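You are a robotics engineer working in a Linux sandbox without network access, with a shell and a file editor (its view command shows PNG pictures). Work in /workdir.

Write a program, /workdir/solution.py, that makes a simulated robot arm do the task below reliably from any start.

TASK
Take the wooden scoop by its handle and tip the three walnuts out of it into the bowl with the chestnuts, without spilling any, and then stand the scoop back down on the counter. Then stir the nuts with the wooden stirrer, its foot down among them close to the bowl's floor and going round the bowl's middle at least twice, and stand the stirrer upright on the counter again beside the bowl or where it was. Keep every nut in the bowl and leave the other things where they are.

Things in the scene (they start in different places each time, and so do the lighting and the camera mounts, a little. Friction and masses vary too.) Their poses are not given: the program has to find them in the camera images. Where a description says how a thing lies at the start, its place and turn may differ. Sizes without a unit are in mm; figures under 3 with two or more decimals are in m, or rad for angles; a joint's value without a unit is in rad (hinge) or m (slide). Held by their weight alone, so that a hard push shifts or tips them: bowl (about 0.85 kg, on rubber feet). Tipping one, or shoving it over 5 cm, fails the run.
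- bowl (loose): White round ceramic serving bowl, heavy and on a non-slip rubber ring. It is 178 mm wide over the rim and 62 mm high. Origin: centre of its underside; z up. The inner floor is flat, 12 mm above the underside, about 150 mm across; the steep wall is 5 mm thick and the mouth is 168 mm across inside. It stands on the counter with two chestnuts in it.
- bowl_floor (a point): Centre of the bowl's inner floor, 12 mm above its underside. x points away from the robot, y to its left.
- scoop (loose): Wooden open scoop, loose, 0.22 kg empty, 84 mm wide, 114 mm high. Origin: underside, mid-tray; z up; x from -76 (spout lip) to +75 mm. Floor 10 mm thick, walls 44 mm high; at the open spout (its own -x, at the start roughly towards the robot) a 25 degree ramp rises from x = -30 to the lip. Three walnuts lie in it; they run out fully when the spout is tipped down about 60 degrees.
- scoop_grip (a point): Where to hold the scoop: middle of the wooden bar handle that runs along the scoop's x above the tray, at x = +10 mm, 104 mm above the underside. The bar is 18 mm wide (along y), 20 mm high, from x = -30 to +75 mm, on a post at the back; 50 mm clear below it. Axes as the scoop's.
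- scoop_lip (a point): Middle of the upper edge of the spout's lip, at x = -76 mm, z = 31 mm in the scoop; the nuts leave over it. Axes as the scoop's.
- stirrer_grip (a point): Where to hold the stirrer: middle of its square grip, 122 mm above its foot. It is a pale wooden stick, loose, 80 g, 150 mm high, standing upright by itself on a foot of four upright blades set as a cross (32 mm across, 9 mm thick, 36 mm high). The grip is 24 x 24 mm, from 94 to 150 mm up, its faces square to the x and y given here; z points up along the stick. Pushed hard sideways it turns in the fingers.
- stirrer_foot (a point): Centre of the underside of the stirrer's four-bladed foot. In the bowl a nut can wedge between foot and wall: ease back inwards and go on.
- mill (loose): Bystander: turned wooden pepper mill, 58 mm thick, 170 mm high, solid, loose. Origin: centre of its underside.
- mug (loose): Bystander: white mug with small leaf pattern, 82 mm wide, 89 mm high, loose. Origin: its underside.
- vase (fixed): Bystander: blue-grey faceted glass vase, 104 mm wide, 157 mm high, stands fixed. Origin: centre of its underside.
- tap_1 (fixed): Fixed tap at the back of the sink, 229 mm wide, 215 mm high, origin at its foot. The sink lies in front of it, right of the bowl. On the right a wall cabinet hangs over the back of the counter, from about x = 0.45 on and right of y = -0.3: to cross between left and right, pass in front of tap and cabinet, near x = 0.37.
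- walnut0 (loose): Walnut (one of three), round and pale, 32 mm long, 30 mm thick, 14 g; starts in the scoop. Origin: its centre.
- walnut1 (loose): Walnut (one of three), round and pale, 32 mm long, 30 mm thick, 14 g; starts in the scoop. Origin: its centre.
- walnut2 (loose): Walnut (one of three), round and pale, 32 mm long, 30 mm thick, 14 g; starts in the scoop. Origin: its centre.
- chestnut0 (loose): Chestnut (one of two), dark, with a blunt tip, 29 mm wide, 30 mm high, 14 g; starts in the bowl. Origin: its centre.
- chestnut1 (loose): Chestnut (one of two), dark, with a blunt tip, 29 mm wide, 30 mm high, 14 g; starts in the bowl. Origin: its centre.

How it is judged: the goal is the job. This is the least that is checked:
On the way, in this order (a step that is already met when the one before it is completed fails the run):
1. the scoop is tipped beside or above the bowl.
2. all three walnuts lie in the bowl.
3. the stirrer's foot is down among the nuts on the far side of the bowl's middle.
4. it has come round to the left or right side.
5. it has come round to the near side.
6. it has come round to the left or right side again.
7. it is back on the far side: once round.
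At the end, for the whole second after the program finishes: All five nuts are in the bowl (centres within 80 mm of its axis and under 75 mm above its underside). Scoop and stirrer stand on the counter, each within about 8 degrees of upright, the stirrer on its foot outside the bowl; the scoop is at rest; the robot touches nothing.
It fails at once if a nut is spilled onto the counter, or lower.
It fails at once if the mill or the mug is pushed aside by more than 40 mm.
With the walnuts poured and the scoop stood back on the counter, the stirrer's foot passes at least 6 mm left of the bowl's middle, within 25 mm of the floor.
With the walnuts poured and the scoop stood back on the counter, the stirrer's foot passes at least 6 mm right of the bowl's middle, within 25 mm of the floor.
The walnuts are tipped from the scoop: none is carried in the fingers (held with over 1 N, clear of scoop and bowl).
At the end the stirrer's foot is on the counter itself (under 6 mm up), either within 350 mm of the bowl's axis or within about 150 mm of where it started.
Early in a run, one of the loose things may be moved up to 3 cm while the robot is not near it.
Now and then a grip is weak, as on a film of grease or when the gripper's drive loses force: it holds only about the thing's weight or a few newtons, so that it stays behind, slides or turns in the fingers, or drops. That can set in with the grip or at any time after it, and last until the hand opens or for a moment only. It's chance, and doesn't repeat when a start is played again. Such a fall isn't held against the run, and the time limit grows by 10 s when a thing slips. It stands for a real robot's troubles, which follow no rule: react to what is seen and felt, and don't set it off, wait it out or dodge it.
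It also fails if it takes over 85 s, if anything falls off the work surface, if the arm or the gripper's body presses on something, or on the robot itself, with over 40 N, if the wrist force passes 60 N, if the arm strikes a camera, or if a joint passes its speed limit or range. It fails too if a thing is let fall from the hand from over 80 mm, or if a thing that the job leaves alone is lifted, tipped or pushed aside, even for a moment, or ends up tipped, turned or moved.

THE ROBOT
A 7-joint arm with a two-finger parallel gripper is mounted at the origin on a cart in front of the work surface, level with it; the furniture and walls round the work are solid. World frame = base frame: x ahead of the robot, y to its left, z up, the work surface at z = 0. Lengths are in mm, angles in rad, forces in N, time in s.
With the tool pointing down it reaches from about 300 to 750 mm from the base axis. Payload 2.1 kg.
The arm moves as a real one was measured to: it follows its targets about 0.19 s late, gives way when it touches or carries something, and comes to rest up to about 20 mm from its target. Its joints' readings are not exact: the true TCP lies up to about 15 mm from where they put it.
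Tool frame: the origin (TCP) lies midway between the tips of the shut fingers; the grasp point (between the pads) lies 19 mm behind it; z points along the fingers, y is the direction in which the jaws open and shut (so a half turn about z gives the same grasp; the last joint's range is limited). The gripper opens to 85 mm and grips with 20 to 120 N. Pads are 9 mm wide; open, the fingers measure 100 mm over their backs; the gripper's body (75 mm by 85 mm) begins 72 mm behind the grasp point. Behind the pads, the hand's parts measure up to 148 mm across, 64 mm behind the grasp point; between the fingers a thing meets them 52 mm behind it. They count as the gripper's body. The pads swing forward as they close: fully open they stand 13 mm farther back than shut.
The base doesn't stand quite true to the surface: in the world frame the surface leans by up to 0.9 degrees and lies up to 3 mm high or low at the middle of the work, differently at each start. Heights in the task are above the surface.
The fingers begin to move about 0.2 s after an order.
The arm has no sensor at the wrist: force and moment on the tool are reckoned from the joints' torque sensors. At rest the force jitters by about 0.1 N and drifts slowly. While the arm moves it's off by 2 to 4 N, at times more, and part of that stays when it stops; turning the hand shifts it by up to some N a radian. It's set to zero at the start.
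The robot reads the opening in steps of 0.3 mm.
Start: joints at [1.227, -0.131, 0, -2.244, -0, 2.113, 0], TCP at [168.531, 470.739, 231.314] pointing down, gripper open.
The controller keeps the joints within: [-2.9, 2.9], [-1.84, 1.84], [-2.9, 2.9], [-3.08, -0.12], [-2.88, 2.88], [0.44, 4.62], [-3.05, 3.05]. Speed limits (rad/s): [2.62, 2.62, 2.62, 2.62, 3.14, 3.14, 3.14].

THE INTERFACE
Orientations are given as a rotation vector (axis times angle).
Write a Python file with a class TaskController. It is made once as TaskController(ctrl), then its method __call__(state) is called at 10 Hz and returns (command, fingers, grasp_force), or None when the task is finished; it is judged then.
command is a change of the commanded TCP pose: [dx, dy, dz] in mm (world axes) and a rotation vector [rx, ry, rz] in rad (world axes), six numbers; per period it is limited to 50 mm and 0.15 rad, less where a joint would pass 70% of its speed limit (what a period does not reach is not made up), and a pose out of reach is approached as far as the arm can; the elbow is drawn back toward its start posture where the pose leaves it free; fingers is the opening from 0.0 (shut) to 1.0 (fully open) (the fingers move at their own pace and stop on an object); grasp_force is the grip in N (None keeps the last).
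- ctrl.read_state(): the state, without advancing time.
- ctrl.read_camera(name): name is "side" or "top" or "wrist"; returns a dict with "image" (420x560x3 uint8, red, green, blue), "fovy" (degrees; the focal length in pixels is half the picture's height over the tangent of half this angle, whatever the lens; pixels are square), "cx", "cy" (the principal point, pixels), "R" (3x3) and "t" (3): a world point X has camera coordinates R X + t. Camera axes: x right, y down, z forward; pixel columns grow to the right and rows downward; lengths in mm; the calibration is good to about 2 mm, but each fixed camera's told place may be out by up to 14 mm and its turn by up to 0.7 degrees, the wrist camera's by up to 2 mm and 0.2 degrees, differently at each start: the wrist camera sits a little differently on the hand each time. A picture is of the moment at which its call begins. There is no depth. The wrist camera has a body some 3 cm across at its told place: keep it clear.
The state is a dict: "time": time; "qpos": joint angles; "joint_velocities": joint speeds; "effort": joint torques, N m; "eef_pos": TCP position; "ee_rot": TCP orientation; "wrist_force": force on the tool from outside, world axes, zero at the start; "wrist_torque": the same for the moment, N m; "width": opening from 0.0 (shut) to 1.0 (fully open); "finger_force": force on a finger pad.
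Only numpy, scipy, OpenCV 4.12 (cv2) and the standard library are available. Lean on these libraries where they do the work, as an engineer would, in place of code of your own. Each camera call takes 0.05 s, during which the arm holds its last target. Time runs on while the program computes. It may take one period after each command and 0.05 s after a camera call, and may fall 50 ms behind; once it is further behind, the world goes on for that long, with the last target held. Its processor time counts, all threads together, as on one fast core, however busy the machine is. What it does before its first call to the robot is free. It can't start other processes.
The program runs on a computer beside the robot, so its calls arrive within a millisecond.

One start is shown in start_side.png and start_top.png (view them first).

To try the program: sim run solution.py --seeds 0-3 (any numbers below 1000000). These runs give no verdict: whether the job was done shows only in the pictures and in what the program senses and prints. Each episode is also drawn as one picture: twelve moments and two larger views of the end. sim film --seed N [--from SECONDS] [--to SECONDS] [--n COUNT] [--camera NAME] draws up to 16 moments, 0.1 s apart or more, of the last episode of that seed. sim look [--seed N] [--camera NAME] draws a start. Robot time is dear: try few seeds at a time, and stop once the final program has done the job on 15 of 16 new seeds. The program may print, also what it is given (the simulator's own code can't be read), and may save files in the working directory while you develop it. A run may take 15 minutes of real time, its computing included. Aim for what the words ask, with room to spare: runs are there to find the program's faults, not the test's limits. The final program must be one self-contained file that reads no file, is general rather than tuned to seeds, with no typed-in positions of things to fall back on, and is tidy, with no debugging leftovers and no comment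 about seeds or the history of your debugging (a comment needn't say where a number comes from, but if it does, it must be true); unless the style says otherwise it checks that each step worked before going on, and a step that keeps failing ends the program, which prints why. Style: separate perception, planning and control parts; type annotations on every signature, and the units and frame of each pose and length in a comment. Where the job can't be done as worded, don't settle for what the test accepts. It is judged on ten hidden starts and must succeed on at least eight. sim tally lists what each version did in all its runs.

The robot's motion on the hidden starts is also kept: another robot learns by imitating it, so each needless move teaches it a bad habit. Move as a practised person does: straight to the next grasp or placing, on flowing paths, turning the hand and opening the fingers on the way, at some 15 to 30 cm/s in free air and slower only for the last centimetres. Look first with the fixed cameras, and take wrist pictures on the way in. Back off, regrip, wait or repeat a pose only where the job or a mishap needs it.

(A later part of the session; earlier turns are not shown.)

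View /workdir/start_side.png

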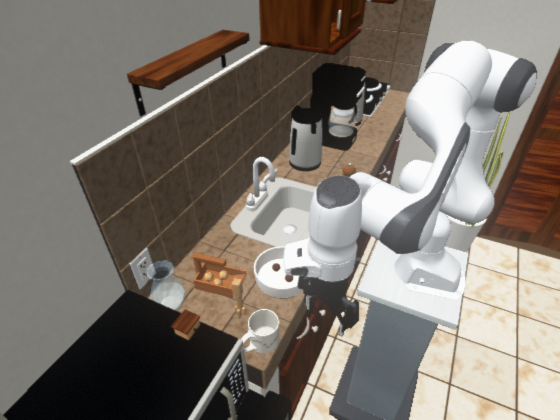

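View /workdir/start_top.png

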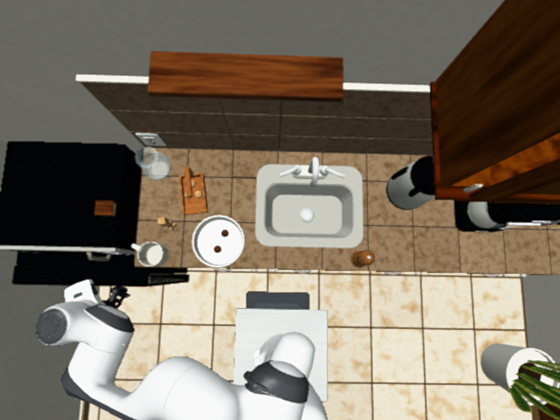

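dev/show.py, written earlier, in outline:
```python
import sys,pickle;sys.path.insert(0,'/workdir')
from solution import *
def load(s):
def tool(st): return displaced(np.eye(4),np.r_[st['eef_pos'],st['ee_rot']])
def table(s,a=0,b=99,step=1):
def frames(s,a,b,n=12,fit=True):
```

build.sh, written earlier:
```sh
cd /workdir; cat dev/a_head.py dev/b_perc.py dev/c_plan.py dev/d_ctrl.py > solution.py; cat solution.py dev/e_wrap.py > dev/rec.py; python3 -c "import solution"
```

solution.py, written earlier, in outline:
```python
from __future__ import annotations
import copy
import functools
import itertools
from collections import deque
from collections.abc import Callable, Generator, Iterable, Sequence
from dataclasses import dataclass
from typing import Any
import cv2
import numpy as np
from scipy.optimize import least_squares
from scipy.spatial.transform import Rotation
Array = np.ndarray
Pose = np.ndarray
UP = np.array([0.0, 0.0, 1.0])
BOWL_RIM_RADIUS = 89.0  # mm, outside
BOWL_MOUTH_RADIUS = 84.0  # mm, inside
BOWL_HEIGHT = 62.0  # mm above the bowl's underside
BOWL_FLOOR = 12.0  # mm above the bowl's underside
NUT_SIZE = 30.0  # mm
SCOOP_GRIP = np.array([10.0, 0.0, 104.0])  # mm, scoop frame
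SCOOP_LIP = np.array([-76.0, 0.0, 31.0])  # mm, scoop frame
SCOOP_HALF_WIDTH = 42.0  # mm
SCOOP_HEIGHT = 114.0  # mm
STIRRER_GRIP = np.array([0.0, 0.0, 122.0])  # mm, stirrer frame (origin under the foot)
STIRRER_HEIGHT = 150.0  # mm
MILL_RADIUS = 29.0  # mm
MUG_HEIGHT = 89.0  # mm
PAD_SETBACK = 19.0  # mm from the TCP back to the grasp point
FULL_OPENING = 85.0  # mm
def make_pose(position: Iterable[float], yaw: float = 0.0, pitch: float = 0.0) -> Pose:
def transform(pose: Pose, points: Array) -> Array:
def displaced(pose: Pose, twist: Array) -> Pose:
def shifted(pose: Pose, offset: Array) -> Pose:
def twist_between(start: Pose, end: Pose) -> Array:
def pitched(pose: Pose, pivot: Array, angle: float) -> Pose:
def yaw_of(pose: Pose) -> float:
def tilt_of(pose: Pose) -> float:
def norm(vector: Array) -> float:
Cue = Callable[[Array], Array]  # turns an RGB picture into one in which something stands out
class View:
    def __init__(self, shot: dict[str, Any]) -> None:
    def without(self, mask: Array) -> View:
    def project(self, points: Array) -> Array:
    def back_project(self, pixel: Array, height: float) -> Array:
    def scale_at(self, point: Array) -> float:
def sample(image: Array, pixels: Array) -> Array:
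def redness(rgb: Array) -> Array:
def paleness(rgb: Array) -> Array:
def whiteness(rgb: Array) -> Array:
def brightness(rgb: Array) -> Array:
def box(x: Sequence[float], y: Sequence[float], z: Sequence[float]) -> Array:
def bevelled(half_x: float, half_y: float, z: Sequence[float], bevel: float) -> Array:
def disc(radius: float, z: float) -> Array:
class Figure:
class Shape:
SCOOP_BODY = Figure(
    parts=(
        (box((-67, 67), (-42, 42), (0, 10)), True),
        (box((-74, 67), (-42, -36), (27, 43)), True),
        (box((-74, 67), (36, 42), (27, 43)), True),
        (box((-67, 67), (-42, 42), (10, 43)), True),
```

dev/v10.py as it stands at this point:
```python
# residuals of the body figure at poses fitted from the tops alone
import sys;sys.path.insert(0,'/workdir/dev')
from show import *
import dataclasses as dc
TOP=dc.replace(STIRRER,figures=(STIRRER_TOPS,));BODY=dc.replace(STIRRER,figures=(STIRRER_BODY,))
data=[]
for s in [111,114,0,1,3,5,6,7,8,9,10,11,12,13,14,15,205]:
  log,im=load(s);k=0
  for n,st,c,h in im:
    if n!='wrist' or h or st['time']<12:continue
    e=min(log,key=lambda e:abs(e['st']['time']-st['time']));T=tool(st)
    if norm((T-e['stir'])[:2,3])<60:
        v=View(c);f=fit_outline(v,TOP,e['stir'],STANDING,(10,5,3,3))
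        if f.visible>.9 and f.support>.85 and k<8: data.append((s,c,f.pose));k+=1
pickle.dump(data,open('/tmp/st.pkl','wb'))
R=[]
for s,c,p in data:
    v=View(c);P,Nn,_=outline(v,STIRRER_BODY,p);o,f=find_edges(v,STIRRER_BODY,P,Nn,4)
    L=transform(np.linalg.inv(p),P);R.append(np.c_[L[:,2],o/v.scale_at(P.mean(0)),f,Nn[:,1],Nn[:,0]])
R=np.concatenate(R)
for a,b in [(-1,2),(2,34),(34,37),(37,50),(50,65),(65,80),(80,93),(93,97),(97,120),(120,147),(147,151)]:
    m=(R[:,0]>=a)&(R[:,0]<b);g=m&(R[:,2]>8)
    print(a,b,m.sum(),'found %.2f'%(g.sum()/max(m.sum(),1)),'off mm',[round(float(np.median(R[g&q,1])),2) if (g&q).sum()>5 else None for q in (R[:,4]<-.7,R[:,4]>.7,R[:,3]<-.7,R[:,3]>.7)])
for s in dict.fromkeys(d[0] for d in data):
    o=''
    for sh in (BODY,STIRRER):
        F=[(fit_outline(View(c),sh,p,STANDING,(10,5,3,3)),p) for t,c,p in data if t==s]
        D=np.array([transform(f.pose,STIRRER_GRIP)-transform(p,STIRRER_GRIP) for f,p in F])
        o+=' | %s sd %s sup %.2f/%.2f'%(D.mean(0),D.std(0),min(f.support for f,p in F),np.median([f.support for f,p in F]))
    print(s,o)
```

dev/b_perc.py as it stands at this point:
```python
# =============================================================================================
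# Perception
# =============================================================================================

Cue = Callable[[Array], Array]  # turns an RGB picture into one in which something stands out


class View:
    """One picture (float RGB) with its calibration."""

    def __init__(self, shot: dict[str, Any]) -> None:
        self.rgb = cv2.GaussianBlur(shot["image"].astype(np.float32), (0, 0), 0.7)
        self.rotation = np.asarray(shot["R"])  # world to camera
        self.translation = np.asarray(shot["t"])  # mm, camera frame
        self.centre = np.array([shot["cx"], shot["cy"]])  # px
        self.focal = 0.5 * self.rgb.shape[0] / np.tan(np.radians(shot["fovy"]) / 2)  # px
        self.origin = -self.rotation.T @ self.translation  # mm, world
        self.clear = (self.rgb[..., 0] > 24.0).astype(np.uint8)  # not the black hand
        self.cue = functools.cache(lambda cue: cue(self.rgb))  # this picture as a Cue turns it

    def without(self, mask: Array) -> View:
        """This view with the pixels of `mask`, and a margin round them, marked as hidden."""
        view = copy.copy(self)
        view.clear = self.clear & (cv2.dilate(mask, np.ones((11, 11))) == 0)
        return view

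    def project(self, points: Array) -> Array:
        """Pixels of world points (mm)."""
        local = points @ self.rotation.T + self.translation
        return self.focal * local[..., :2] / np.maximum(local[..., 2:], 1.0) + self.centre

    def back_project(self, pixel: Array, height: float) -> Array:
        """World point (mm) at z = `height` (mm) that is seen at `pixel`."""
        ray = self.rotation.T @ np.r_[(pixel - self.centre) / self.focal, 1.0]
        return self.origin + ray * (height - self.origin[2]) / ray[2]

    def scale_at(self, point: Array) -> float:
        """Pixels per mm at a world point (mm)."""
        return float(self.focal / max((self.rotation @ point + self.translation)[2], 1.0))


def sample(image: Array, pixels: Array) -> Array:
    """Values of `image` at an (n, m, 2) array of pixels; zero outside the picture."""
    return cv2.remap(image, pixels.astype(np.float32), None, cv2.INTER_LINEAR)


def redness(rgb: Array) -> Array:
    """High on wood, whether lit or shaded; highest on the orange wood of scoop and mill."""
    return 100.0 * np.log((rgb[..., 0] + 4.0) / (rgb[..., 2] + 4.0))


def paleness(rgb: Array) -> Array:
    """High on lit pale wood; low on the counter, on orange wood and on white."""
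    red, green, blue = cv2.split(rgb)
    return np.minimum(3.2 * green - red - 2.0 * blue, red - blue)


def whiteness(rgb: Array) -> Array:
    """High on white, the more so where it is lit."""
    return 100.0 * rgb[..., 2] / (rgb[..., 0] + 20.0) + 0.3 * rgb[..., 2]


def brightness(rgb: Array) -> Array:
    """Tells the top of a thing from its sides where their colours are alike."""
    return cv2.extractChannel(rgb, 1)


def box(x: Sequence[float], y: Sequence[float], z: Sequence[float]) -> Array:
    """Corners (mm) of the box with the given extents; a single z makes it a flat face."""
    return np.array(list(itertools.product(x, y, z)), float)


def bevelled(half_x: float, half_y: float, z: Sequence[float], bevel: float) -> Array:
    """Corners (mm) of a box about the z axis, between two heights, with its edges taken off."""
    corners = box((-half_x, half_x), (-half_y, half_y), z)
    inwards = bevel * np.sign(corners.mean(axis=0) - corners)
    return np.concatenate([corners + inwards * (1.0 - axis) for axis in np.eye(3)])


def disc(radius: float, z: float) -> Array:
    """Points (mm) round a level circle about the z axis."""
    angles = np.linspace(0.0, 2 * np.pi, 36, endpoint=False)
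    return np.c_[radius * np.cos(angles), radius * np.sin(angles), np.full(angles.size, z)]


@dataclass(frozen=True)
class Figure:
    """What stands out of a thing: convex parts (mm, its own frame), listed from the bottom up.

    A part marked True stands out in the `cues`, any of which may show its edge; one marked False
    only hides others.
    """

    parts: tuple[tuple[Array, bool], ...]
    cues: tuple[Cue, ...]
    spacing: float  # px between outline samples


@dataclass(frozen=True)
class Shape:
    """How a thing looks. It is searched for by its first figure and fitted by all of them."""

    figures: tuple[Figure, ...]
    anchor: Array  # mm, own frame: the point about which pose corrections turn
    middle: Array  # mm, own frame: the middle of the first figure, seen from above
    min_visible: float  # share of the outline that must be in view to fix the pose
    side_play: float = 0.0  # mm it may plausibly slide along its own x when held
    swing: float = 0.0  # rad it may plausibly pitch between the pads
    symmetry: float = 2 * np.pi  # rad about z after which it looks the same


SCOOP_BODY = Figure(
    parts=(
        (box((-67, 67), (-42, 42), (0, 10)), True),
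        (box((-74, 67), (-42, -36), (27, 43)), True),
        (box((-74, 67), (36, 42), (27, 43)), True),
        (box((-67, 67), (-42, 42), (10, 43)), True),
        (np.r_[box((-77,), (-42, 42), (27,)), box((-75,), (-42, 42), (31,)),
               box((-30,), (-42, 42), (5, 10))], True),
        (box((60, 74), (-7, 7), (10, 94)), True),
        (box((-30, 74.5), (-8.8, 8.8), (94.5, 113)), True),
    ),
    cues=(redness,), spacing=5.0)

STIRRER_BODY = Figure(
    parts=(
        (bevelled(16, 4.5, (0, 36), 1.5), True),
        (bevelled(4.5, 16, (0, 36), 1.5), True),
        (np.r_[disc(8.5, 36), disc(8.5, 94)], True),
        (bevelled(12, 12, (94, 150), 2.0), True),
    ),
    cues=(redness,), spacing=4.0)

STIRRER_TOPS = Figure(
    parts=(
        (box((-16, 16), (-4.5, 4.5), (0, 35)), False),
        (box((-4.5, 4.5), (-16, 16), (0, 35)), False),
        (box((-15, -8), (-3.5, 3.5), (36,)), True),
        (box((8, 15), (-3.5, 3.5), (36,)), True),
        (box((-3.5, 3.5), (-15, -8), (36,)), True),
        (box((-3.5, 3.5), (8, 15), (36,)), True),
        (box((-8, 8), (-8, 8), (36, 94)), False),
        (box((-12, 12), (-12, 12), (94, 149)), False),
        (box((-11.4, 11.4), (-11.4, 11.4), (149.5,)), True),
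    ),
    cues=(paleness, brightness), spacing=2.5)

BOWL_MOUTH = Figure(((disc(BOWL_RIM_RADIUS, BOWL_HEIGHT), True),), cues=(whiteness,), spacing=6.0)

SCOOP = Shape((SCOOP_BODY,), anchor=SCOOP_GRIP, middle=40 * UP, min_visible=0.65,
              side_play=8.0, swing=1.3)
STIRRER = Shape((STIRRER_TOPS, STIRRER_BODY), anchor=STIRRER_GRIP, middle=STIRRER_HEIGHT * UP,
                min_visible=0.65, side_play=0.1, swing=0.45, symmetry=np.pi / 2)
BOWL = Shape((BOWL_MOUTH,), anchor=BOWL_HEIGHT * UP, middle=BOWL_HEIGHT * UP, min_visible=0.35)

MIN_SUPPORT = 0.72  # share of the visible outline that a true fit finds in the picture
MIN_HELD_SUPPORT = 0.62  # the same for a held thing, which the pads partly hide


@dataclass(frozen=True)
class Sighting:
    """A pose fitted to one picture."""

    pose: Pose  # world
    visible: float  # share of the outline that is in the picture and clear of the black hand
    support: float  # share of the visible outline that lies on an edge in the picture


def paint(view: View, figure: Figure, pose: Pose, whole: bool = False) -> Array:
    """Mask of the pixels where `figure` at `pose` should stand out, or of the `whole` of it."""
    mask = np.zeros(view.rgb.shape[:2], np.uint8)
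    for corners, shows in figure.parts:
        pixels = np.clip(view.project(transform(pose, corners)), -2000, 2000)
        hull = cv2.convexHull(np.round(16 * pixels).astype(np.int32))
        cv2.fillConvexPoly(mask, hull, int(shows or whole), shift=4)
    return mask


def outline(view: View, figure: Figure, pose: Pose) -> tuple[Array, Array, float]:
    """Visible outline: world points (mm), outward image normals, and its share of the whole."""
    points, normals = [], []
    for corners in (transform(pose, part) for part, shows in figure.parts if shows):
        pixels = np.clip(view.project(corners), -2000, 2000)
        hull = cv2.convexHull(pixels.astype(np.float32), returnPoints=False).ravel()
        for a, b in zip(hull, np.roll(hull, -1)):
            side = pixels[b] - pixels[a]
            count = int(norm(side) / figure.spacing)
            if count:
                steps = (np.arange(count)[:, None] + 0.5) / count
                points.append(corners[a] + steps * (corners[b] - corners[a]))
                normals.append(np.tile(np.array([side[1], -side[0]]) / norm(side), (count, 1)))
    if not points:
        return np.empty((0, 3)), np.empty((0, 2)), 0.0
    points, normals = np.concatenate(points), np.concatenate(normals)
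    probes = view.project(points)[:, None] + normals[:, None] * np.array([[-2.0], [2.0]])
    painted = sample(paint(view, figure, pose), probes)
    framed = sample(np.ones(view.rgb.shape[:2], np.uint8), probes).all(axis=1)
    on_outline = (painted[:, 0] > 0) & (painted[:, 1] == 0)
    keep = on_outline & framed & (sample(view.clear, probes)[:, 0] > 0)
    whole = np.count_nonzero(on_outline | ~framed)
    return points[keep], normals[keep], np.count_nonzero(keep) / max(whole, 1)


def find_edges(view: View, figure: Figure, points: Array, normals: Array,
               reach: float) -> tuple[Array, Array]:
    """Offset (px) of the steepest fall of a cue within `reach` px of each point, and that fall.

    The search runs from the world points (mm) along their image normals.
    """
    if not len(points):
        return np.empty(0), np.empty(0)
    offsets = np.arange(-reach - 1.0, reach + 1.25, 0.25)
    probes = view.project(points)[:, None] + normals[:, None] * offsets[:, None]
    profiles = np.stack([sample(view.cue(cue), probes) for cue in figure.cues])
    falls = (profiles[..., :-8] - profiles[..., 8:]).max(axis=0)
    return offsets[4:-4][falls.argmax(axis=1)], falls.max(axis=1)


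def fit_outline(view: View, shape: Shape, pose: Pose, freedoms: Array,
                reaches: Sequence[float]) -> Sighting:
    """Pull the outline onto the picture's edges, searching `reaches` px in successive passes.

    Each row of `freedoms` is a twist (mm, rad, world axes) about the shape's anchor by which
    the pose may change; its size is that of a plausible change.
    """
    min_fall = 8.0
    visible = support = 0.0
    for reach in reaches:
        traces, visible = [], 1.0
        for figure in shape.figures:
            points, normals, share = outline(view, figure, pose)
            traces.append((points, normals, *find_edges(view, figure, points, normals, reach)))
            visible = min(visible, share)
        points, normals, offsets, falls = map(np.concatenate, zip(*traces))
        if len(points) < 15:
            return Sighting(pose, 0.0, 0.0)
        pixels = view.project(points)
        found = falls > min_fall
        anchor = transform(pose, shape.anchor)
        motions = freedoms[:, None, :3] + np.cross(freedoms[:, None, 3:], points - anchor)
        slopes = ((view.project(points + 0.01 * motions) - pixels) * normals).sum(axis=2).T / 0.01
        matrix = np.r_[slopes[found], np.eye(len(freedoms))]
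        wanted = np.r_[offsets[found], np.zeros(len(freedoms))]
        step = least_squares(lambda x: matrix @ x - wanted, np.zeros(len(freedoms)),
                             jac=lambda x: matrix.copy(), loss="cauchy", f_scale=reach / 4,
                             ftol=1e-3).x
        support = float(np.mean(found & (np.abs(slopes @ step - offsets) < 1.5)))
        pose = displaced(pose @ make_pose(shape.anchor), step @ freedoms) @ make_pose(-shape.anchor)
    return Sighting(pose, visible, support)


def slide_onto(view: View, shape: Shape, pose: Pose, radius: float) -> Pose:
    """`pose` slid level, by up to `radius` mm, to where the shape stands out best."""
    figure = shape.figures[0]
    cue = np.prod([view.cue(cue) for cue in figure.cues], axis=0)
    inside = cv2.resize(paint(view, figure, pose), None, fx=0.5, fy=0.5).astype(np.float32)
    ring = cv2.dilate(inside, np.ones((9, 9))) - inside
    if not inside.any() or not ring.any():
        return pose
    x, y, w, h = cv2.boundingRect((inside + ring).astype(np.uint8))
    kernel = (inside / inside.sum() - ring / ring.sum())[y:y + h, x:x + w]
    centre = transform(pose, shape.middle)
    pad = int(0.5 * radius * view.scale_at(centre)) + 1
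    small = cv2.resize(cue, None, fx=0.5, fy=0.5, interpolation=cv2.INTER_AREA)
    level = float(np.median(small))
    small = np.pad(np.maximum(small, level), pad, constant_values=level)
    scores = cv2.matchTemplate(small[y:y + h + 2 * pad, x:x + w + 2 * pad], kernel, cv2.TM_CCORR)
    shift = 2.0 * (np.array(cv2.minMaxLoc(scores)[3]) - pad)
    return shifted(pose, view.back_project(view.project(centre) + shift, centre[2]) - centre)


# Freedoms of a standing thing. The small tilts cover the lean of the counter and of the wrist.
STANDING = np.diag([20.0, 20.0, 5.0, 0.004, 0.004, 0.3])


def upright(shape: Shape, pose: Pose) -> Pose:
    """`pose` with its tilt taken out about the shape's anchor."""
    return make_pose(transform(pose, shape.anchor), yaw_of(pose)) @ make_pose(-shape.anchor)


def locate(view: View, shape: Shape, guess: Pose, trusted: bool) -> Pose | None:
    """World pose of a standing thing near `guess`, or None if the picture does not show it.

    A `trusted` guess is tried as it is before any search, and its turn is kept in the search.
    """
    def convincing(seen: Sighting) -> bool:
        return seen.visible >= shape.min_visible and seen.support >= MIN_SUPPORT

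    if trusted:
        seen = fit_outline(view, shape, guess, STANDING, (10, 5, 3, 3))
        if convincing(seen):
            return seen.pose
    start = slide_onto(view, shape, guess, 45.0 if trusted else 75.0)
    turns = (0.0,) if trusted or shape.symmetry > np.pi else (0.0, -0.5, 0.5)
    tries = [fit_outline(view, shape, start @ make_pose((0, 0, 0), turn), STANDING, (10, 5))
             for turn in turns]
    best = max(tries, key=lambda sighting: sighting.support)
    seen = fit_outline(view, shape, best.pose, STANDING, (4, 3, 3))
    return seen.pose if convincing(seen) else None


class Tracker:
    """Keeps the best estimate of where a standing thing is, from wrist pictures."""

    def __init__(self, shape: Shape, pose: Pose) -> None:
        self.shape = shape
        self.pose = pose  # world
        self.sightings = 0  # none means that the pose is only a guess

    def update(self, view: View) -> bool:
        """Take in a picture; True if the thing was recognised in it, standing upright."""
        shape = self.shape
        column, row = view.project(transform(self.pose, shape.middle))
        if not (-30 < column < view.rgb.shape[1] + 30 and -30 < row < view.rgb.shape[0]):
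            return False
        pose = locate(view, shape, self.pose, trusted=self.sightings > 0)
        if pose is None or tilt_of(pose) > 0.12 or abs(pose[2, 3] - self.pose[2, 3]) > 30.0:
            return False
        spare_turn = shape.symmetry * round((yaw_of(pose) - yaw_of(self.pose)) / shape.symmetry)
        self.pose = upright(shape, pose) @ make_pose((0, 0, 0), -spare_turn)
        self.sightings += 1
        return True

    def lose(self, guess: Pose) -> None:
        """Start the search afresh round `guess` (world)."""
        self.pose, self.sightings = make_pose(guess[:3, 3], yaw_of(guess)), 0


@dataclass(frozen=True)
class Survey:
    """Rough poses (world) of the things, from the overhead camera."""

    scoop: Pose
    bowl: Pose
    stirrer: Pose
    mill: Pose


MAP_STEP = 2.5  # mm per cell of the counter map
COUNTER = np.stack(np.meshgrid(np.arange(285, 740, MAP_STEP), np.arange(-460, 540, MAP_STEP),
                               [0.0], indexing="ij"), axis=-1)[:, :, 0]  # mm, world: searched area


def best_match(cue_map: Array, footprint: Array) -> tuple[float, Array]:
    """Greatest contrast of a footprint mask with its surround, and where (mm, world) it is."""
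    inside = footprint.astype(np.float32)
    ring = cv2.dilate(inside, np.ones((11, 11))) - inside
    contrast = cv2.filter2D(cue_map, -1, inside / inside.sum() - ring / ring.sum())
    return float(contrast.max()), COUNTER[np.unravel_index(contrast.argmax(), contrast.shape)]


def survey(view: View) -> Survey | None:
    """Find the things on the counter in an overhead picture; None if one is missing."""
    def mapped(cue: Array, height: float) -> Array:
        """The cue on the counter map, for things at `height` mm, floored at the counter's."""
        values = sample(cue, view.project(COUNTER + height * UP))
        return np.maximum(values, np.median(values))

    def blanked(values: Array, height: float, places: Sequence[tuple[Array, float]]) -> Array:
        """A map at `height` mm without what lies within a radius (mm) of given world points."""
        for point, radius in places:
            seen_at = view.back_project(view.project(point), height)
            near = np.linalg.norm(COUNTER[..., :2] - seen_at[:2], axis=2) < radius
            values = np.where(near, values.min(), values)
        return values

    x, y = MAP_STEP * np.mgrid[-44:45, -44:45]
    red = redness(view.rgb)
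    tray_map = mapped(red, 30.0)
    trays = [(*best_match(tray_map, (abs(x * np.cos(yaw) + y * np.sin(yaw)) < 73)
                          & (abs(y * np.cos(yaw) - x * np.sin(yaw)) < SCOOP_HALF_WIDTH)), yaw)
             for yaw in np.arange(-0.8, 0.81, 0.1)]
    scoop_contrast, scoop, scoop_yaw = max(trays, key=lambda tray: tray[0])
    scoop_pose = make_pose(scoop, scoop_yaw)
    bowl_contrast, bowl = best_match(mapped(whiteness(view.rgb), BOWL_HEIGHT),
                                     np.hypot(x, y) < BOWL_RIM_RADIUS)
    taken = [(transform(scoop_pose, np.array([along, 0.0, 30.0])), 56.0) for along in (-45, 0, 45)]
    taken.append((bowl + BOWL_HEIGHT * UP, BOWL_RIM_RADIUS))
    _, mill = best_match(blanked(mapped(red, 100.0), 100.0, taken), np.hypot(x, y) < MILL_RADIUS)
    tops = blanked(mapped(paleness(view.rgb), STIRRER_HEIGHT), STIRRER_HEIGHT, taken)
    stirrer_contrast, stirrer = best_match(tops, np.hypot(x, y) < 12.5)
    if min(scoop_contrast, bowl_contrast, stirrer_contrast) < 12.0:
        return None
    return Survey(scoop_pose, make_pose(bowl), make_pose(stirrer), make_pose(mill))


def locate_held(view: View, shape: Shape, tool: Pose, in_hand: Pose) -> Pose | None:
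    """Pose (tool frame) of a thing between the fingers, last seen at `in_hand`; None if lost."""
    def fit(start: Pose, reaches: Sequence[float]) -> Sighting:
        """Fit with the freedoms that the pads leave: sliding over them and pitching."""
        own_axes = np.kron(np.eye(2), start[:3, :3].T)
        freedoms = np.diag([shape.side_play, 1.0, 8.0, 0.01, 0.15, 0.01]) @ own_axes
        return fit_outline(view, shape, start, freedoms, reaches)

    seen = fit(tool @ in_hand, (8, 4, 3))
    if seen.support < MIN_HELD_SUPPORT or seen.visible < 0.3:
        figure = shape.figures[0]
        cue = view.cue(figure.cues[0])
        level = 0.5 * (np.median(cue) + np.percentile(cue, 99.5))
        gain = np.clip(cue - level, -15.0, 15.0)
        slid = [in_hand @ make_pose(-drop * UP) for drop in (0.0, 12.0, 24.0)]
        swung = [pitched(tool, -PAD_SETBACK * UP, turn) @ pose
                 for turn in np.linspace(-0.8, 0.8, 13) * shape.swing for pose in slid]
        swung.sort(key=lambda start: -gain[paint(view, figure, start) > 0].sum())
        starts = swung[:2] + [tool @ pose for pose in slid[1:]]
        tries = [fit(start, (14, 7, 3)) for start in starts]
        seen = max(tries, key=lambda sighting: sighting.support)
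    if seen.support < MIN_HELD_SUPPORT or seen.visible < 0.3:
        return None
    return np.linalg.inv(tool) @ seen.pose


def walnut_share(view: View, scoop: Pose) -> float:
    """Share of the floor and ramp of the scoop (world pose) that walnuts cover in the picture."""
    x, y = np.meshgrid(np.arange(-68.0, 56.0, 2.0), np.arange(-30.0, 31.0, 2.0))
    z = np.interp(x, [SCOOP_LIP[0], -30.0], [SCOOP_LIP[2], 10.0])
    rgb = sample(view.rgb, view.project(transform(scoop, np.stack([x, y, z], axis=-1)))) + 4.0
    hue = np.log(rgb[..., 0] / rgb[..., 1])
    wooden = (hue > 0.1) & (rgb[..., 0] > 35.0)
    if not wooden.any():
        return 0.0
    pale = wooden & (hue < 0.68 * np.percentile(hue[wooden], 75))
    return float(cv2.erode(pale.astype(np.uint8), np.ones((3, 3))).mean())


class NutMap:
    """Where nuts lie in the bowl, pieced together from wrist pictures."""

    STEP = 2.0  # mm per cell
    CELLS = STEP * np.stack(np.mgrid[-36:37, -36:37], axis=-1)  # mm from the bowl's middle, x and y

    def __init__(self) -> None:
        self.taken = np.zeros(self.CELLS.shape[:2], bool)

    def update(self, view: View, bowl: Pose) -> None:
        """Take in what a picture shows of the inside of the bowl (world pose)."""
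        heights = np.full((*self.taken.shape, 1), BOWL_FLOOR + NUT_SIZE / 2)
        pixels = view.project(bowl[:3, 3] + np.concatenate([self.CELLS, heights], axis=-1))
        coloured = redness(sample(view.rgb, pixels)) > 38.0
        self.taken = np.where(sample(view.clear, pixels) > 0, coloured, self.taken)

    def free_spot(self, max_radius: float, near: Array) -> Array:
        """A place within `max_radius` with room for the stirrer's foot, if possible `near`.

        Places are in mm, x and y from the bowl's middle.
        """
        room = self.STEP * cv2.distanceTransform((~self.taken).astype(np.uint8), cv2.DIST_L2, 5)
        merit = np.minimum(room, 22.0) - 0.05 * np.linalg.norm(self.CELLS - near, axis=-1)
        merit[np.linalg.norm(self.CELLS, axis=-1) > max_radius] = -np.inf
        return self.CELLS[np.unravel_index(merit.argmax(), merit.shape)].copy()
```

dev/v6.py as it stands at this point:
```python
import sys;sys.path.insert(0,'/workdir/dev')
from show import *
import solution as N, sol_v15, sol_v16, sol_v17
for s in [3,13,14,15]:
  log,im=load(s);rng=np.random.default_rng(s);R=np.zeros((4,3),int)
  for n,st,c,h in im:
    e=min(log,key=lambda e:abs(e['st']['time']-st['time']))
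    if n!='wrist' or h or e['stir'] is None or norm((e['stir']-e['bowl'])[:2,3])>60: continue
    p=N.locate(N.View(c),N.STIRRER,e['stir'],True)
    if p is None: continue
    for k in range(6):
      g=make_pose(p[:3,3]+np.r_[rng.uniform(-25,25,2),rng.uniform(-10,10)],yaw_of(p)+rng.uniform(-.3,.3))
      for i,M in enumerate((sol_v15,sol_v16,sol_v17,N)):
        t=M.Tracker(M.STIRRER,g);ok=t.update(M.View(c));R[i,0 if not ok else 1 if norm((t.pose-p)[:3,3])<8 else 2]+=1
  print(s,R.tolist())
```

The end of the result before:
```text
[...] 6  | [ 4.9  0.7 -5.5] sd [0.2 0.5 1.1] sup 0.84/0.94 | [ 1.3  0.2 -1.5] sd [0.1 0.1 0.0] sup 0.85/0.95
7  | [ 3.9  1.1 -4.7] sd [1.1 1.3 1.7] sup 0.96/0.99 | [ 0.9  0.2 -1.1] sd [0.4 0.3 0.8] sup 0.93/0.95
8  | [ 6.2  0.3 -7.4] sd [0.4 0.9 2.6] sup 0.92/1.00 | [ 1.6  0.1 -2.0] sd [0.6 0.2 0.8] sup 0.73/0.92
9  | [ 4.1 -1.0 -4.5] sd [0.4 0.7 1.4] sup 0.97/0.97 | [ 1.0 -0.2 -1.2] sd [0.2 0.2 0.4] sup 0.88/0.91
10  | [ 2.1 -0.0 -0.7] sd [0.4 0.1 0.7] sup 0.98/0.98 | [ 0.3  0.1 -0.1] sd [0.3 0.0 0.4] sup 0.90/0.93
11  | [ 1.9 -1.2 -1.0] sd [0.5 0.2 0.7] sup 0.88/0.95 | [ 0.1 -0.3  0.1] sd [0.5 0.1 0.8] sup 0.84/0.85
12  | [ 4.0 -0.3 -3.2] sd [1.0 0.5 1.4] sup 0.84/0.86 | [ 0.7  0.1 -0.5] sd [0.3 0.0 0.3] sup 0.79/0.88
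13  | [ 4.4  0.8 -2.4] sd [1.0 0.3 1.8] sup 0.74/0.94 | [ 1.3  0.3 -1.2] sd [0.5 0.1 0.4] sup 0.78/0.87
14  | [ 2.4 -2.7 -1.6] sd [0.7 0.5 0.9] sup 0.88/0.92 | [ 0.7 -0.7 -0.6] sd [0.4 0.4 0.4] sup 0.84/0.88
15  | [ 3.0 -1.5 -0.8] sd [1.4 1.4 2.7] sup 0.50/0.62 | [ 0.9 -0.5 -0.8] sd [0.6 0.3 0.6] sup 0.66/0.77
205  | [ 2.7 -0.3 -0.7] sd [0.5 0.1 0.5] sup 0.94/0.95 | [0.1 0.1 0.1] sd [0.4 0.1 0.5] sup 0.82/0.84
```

```bash
cd /workdir && sed -i 's/bevelled(16, 4.5, (0, 36), 1.5)/bevelled(15.5, 4.1, (1, 36), 2.0)/; s/bevelled(4.5, 16, (0, 36), 1.5)/bevelled(4.1, 15.5, (1, 36), 2.0)/; s/disc(8.5, 36), disc(8.5, 94)/disc(8.6, 36), disc(8.6, 96)/; s/bevelled(12, 12, (94, 150), 2.0)/bevelled(11.5, 11.5, (96, 150), 1.5)/' dev/b_perc.py && sh dev/build.sh && OMP_NUM_THREADS=1 python3 dev/v10.py; python3 - <<'E'
import sys;sys.path.insert(0,'/workdir/dev')
from show import *
d=pickle.load(open('/tmp/st.pkl','rb'));L=[];M=[]
for s in (15,15,3,8,13,205):
    c,p=min([(c,p) for t,c,p in d if t==s and not any(c is x for x in M)],key=lambda x:fit_outline(View(x[0]),STIRRER,x[1],STANDING,(10,5,3,3)).support);M.append(c)
    v=View(c);I=cv2.resize(c['image'][...,::-1],None,fx=2,fy=2);C=cv2.resize(cv2.cvtColor(np.clip(redness(v.rgb)*2,0,255).astype('u1'),cv2.COLOR_GRAY2BGR),None,fx=2,fy=2)
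    for u in v.project(outline(v,STIRRER_BODY,p)[0]): cv2.circle(C,(int(2*u[0]+1),int(2*u[1]+1)),1,(0,0,255),-1)
    u=2*np.clip(v.project(transform(p,np.array([0,0,110.]))).astype(int),[80,110],[480,310]);sl=np.s_[u[1]-220:u[1]+220,u[0]-160:u[0]+160]
    L.append(np.vstack([I[sl],C[sl]]))
cv2.imwrite('dev/t.png',np.hstack(L))
E
```

View /workdir/dev/t.png

```text
-1 2 0 found 0.00 off mm [None, None, None, None]
2 34 1390 found 0.98 off mm [0.0, 0.16, -0.64, 1.07]
34 37 216 found 0.88 off mm [0.29, 0.72, None, 1.19]
37 50 149 found 0.85 off mm [-0.14, -0.07, None, None]
50 65 343 found 0.98 off mm [0.0, 0.0, None, None]
65 80 350 found 0.98 off mm [0.16, 0.29, None, None]
80 93 41 found 0.98 off mm [0.74, 0.97, None, None]
93 97 1 found 1.00 off mm [None, None, None, None]
97 120 1374 found 0.96 off mm [0.0, -0.29, -0.71, None]
120 147 1044 found 0.97 off mm [0.0, -0.14, None, None]
147 151 1239 found 0.91 off mm [0.4, 0.6, None, 1.41]
111  | [-1.1 -0.8  4.3] sd [0.3 0.3 1.0] sup 0.83/0.91 | [-0.7 -0.5  1.3] sd [0.3 0.1 0.3] sup 0.82/0.86
114  | [-0.2  0.1  1.9] sd [0.8 0.3 1.4] sup 0.95/0.99 | [-0.5  0.1  0.7] sd [0.5 0.2 0.6] sup 0.91/0.93
0  | [-1.1 -0.2  4.6] sd [0.8 0.0 1.7] sup 0.84/0.90 | [-1.1 -0.2  2.7] sd [0.4 0.1 1.0] sup 0.89/0.89
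1  | [-0.2  0.3  1.7] sd [0.4 0.4 0.6] sup 0.93/0.97 | [-0.4  0.7  0.9] sd [0.2 0.2 0.5] sup 0.82/0.92
3  | [-0.9  0.2  3.1] sd [0.5 0.2 1.1] sup 0.86/0.88 | [-0.6  0.1  1.0] sd [0.2 0.1 0.4] sup 0.85/0.88
5  | [0.2 0.6 1.8] sd [0.4 0.5 1.3] sup 0.81/0.93 | [-0.1 -0.0  0.5] sd [0.1 0.1 0.2] sup 0.88/0.89
6  | [0.9 0.2 0.4] sd [0.3 0.1 0.6] sup 0.89/0.98 | [-0.2  0.0  0.7] sd [0.1 0.0 0.2] sup 0.89/0.97
7  | [ 0.2 -0.0  1.4] sd [1.2 0.5 2.3] sup 0.98/0.99 | [-0.3 -0.1  1.1] sd [0.6 0.2 1.2] sup 0.96/0.97
8  | [ 2.0  0.1 -1.5] sd [0.5 0.4 1.4] sup 0.97/0.99 | [ 0.3  0.0 -0.1] sd [0.2 0.1 0.5] sup 0.87/0.98
9  | [ 0.2 -0.1  1.6] sd [0.4 0.2 1.0] sup 0.94/0.99 | [-0.2  0.0  0.7] sd [0.1 0.1 0.2] sup 0.90/0.95
10  | [-2.1  0.3  5.4] sd [0.7 0.2 1.3] sup 1.00/1.00 | [-1.1  0.2  2.1] sd [0.3 0.1 0.7] sup 0.92/0.93
11  | [-1.7 -0.1  5.0] sd [0.5 0.2 0.7] sup 0.92/0.97 | [-1.4  0.1  2.7] sd [0.5 0.1 0.8] sup 0.85/0.87
12  | [0.0 0.1 1.4] sd [0.2 0.1 0.4] sup 0.89/0.91 | [-0.5  0.2  1.0] sd [0.3 0.2 0.7] sup 0.87/0.89
13  | [0.6 0.2 1.5] sd [1.4 0.2 1.7] sup 0.77/0.97 | [-0.1  0.0  0.4] sd [0.6 0.1 1.0] sup 0.85/0.91
14  | [-0.2  0.3  1.5] sd [0.6 0.6 1.0] sup 0.83/0.92 | [-0.5  0.7  0.9] sd [0.4 0.5 0.7] sup 0.86/0.90
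15  | [ 0.4 -0.3  1.4] sd [0.8 0.5 1.3] sup 0.60/0.66 | [ 0.0 -0.0  0.2] sd [0.6 0.4 0.7] sup 0.75/0.79
205  | [-1.4  0.4  3.2] sd [0.6 0.2 0.9] sup 0.93/0.95 | [-1.4  0.4  1.7] sd [0.4 0.2 0.6] sup 0.86/0.87
```

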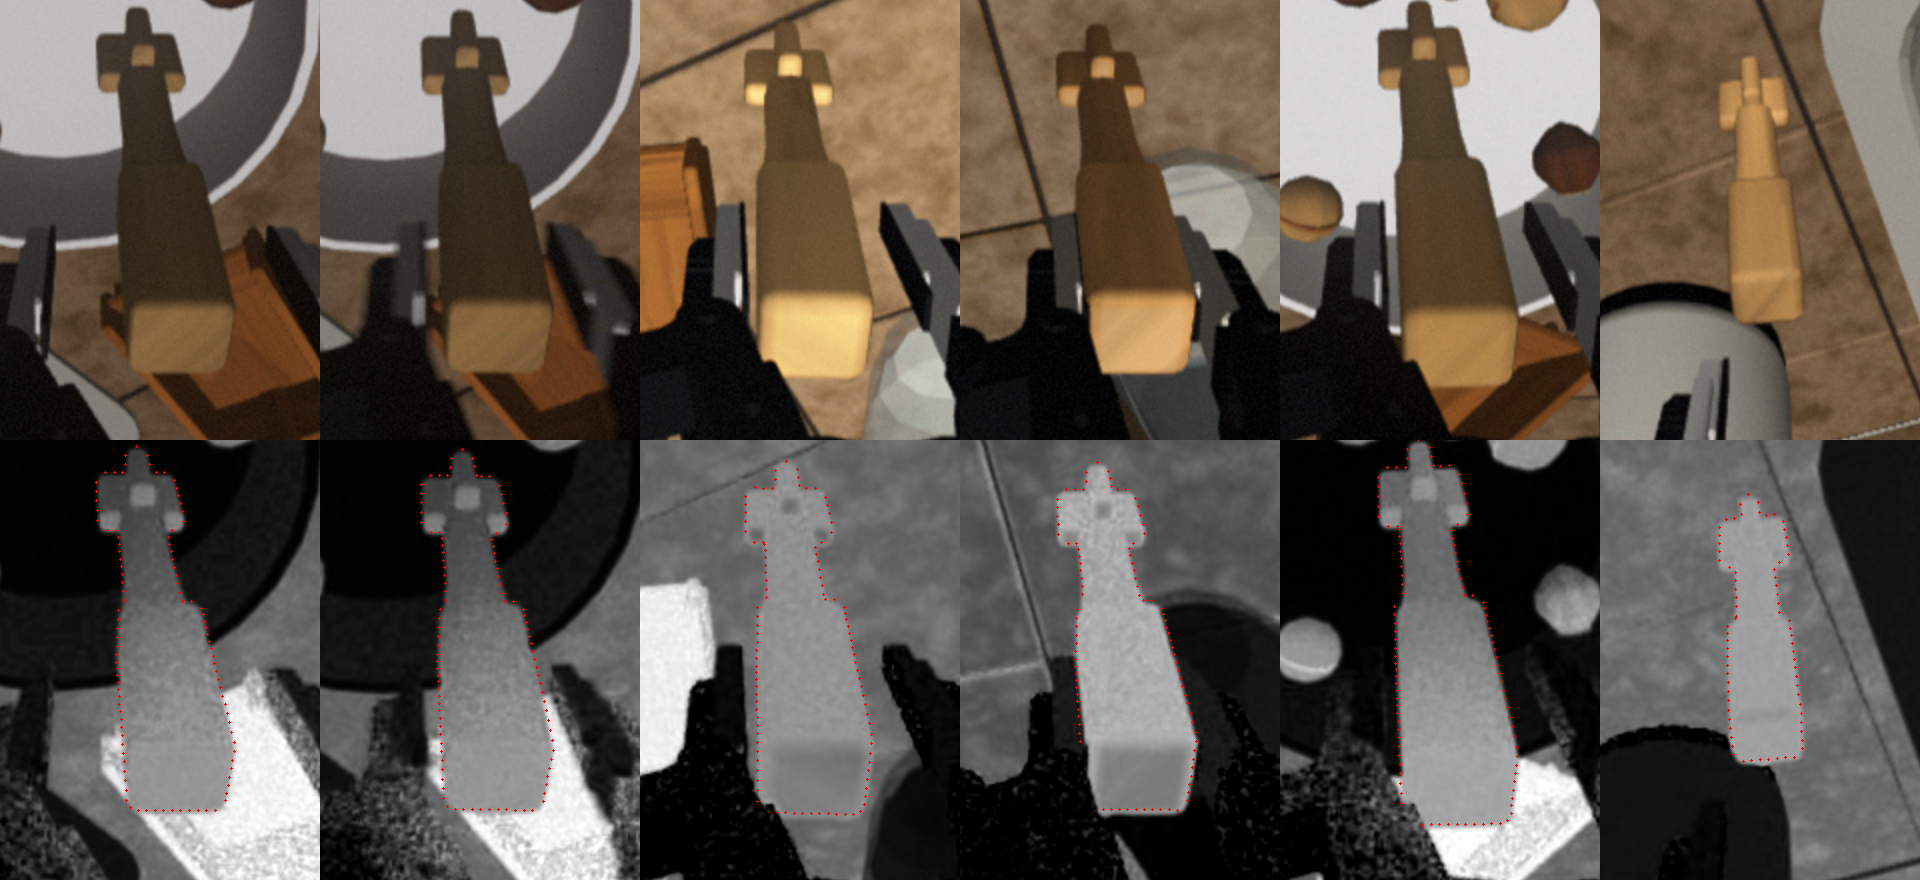

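```bash
cd /workdir && python3 - <<'E'
p='dev/b_perc.py'; s=open(p).read()
def rep(a,b,n=1):
    global s
    assert s.count(a)==n,(a,s.count(a)); s=s.replace(a,b)
rep("bevelled(11.5, 11.5, (96, 150), 1.5)","bevelled(11.6, 11.6, (96, 150), 1.5)")
rep('''        traces, visible = [], 1.0
        for figure in shape.figures:
            points, normals, share = outline(view, figure, pose)
            traces.append((points, normals, *find_edges(view, figure, points, normals, reach)))
            visible = min(visible, share)
        points, normals, offsets, falls = map(np.concatenate, zip(*traces))
        if len(points) < 15:
            return Sighting(pose, 0.0, 0.0)
''','''        traces, visible = [], 1.0
        for index, figure in enumerate(shape.figures):
            points, normals, share = outline(view, figure, pose)
            if len(points) < 15:
                return Sighting(pose, 0.0, 0.0)
            edges = find_edges(view, figure, points, normals, reach)
            traces.append((np.full(len(points), index), points, normals, *edges))
            visible = min(visible, share)
        figure_of, points, normals, offsets, falls = map(np.concatenate, zip(*traces))
''')
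rep('''    if not len(points):
        return np.empty(0), np.empty(0)
    offsets''','''    offsets''')
rep('''        support = float(np.mean(found & (np.abs(slopes @ step - offsets) < 1.5)))
''','''        on_edge = found & (np.abs(slopes @ step - offsets) < 1.5)
        support = float(np.max(np.bincount(figure_of, on_edge) / np.bincount(figure_of)))
''')
rep("# share of the visible outline that lies on an edge in the picture","# share of the visible outline that lies on an edge, for the best figure")
open(p,'w').write(s)
E
sh dev/build.sh
sed -i 's/sol_v17/sol_v18/; s/\[111,0,/[205,114,111,0,/' dev/v5.py; sed -i 's/sol_v15, sol_v16, sol_v17/sol_v18/; s/(sol_v15,sol_v16,sol_v17,N)/(sol_v18,N)/; s/zeros((4,3)/zeros((2,3)/' dev/v6.py
cat > dev/v11.py <<'E'
import sys;sys.path.insert(0,'/workdir/dev')
from show import *
import solution as N, sol_v18 as O,time
from multiprocessing import Pool
def one(s):
  cv2.setNumThreads(1);log,im=load(s);out='%3d'%s;rng=np.random.default_rng(0)
  H=[(c,tool(st),h[1],st['time']) for n,st,c,h in im if h and h[0]=='stirrer']
  for M in (O,N):
    Z=[];S=[];miss=0;T0=0;J=[];prev=None;rec=np.zeros(3,int)
    for i,(c,T,h,t) in enumerate(H):
        v=M.View(c);t0=time.process_time();r=M.locate_held(v,M.STIRRER,T,h if prev is None or t-pt>.6 else prev);T0+=time.process_time()-t0
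        if r is None: miss+=1;continue
        a=(v,M.STIRRER,T@r,np.eye(6)*1e-3,(3,))
        S.append((M.fit_outline(*a) if M is N else M.fit_outline(v,[q(v.rgb) for q in M.STIRRER.cues],*a[1:])).support)
        A=make_pose(STIRRER_GRIP);Z.append(twist_between(h@A,r@A)[[2,4]]*[1,57])
        if prev is not None and t-pt<.6: J.append(norm(twist_between(prev@A,r@A)[:3]))
        prev,pt=r,t
        if i%4==0:  # recover from a start that is off as after a slip
            g=pitched(np.eye(4),-19*UP,rng.uniform(-.15,.15))@r@make_pose((0,0,rng.uniform(0,18)))
            q=M.locate_held(v,M.STIRRER,T,g);rec[0 if q is None else 1 if norm((q-r)[:3,3])<4 else 2]+=1
    out+=' | miss %2d/%d sup %.2f/%.2f d%s jump %.1f/%.1f cpu %.0f rec %s'%(miss,len(H),min(S),np.median(S),np.median(Z,0),np.median(J),np.percentile(J,95),1e3*T0/len(H),rec)
  return out
for o in Pool(4).map(one,[205,114,111,0,1,3,5,6,7,8,9,10,11,12,13,14,15]):print(o)
E
export OMP_NUM_THREADS=1; python3 dev/v11.py; python3 dev/v5.py; python3 dev/v6.py
```

```text
205 | miss 12/67 sup 0.60/0.70 d[-1.2  0.3] jump 0.1/2.3 cpu 22 rec [7 6 0] | miss  1/67 sup 0.63/0.81 d[-0.9  0.5] jump 0.1/1.7 cpu 21 rec [ 3 11  3]
114 | miss  0/58 sup 0.88/0.95 d[-0.3 -0.1] jump 0.1/0.2 cpu 7 rec [ 0 14  1] | miss  0/58 sup 0.80/0.89 d[ 0.3 -0.0] jump 0.1/0.2 cpu 13 rec [ 0 13  2]
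111 | miss  0/48 sup 0.71/0.77 d[ 0.4 -0.1] jump 0.1/0.3 cpu 8 rec [ 0 12  0] | miss  0/48 sup 0.72/0.79 d[ 1.1 -0.1] jump 0.1/0.4 cpu 12 rec [ 0 12  0]
  0 | miss  0/38 sup 0.77/0.87 d[-0.9  0.4] jump 0.1/0.4 cpu 7 rec [ 0 10  0] | miss  0/38 sup 0.77/0.84 d[-0.3  0.4] jump 0.1/0.3 cpu 12 rec [ 0 10  0]
  1 | miss  0/57 sup 0.80/0.87 d[-1.1  0.9] jump 0.1/0.3 cpu 10 rec [ 0 15  0] | miss  0/57 sup 0.81/0.90 d[-0.8  0.9] jump 0.1/0.2 cpu 17 rec [ 0 14  1]
  3 | miss  0/51 sup 0.80/0.86 d[ 0.8 -0.4] jump 0.1/0.4 cpu 11 rec [ 0 13  0] | miss  0/51 sup 0.75/0.81 d[ 1.3 -0.3] jump 0.1/0.3 cpu 18 rec [ 0 13  0]
  5 | miss  0/42 sup 0.82/0.94 d[ 2.3 -0.8] jump 0.1/0.3 cpu 9 rec [ 0 11  0] | miss  0/42 sup 0.86/0.92 d[ 3.0 -0.8] jump 0.1/0.4 cpu 16 rec [ 0 10  1]
  6 | miss  0/45 sup 0.86/0.93 d[-1.9  0.6] jump 0.1/0.3 cpu 9 rec [ 0 11  1] | miss  0/45 sup 0.74/0.86 d[0.9 0.2] jump 0.1/0.3 cpu 14 rec [ 0 11  1]
  7 | miss  0/55 sup 0.79/0.90 d[-0.2  0.0] jump 0.1/0.2 cpu 7 rec [ 0 14  0] | miss  0/55 sup 0.78/0.88 d[0.7 0.1] jump 0.1/0.2 cpu 14 rec [ 0 13  1]
  8 | miss  0/41 sup 0.85/0.91 d[0.1 0.1] jump 0.1/0.2 cpu 7 rec [ 0 11  0] | miss  0/41 sup 0.77/0.84 d[1.3 0.1] jump 0.1/0.2 cpu 11 rec [0 8 3]
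  9 | miss  0/43 sup 0.77/0.86 d[-0.3  0.2] jump 0.1/0.2 cpu 7 rec [ 0 11  0] | miss  0/43 sup 0.75/0.81 d[0.5 0.3] jump 0.1/0.2 cpu 15 rec [ 0 11  0]
 10 | miss  0/57 sup 0.72/0.78 d[-1.7  0.6] jump 0.1/0.4 cpu 7 rec [ 0 14  1] | miss  0/57 sup 0.79/0.87 d[0.5 0.2] jump 0.1/0.2 cpu 12 rec [ 0 10  5]
 11 | miss  0/54 sup 0.77/0.82 d[ 0.1 -0.0] jump 0.1/0.3 cpu 9 rec [ 0 14  0] | miss  0/54 sup 0.76/0.83 d[ 0.9 -0.1] jump 0.1/0.4 cpu 20 rec [ 0 10  4]
 12 | miss  0/55 sup 0.83/0.91 d[ 0.4 -0.1] jump 0.1/0.3 cpu 7 rec [ 0 14  0] | miss  0/55 sup 0.78/0.87 d[ 1.3 -0.1] jump 0.1/0.2 cpu 12 rec [ 0 14  0]
 13 | miss  0/61 sup 0.79/0.88 d[0.2 0.0] jump 0.1/0.3 cpu 10 rec [ 0 15  1] | miss  0/61 sup 0.76/0.84 d[0.5 0.1] jump 0.1/0.2 cpu 14 rec [ 0 14  2]
 14 | miss  1/62 sup 0.68/0.77 d[-2.1  0.5] jump 0.2/1.2 cpu 11 rec [ 0 16  0] | miss  0/62 sup 0.78/0.86 d[-1.8  0.6] jump 0.1/0.3 cpu 15 rec [ 0 14  2]
 15 | miss  0/60 sup 0.81/0.89 d[-0.8  0.3] jump 0.1/0.3 cpu 8 rec [ 0 15  0] | miss  0/60 sup 0.70/0.84 d[-0.3  0.3] jump 0.1/0.3 cpu 11 rec [ 0 13  2]
miss good wrong | absent tried, false standing, false held
205 [19  1  0 17  0  0] [19  1  0 17  0  0]
114 [ 0 24  0 22  0  0] [ 0 24  0 22  0  1]
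111 [ 0 16  0 23  0  0] [ 0 16  0 23  0  0]
0 [ 0 16  0 19  0  0] [ 0 16  0 19  0  0]
1 [ 1 19  0 21  0  0] [ 0 20  0 21  0  0]
3 [ 0 32  0 19  0  0] [ 0 32  0 19  0  0]
5 [ 0 32  0 22  0  0] [ 0 32  0 22  0  1]
6 [ 0 20  0 23  0  0] [ 0 20  0 23  0  0]
7 [ 0 20  0 22  0  0] [ 0 20  0 22  0  0]
8 [ 0 20  0 19  0  0] [ 0 20  0 19  0  0]
9 [ 0 24  0 21  0  0] [ 0 24  0 21  0  0]
10 [ 0 20  0 23  0  0] [ 0 20  0 23  0  0]
11 [ 1 27  0 23  0  0] [ 0 28  0 23  0  0]
12 [ 3 13  0 21  0  0] [ 1 15  0 21  0  0]
13 [ 0 20  0 20  0  0] [ 0 20  0 20  0  0]
14 [ 4 21  3 21  0  0] [ 0 24  4 21  0  0]
15 [ 1 15  0 20  0  1] [ 0 16  0 20  0  0]
3 [[0, 0, 0], [0, 0, 0]]
13 [[0, 24, 0], [0, 24, 0]]
14 [[0, 0, 0], [0, 0, 0]]
15 [[0, 24, 0], [0, 24, 0]]
```

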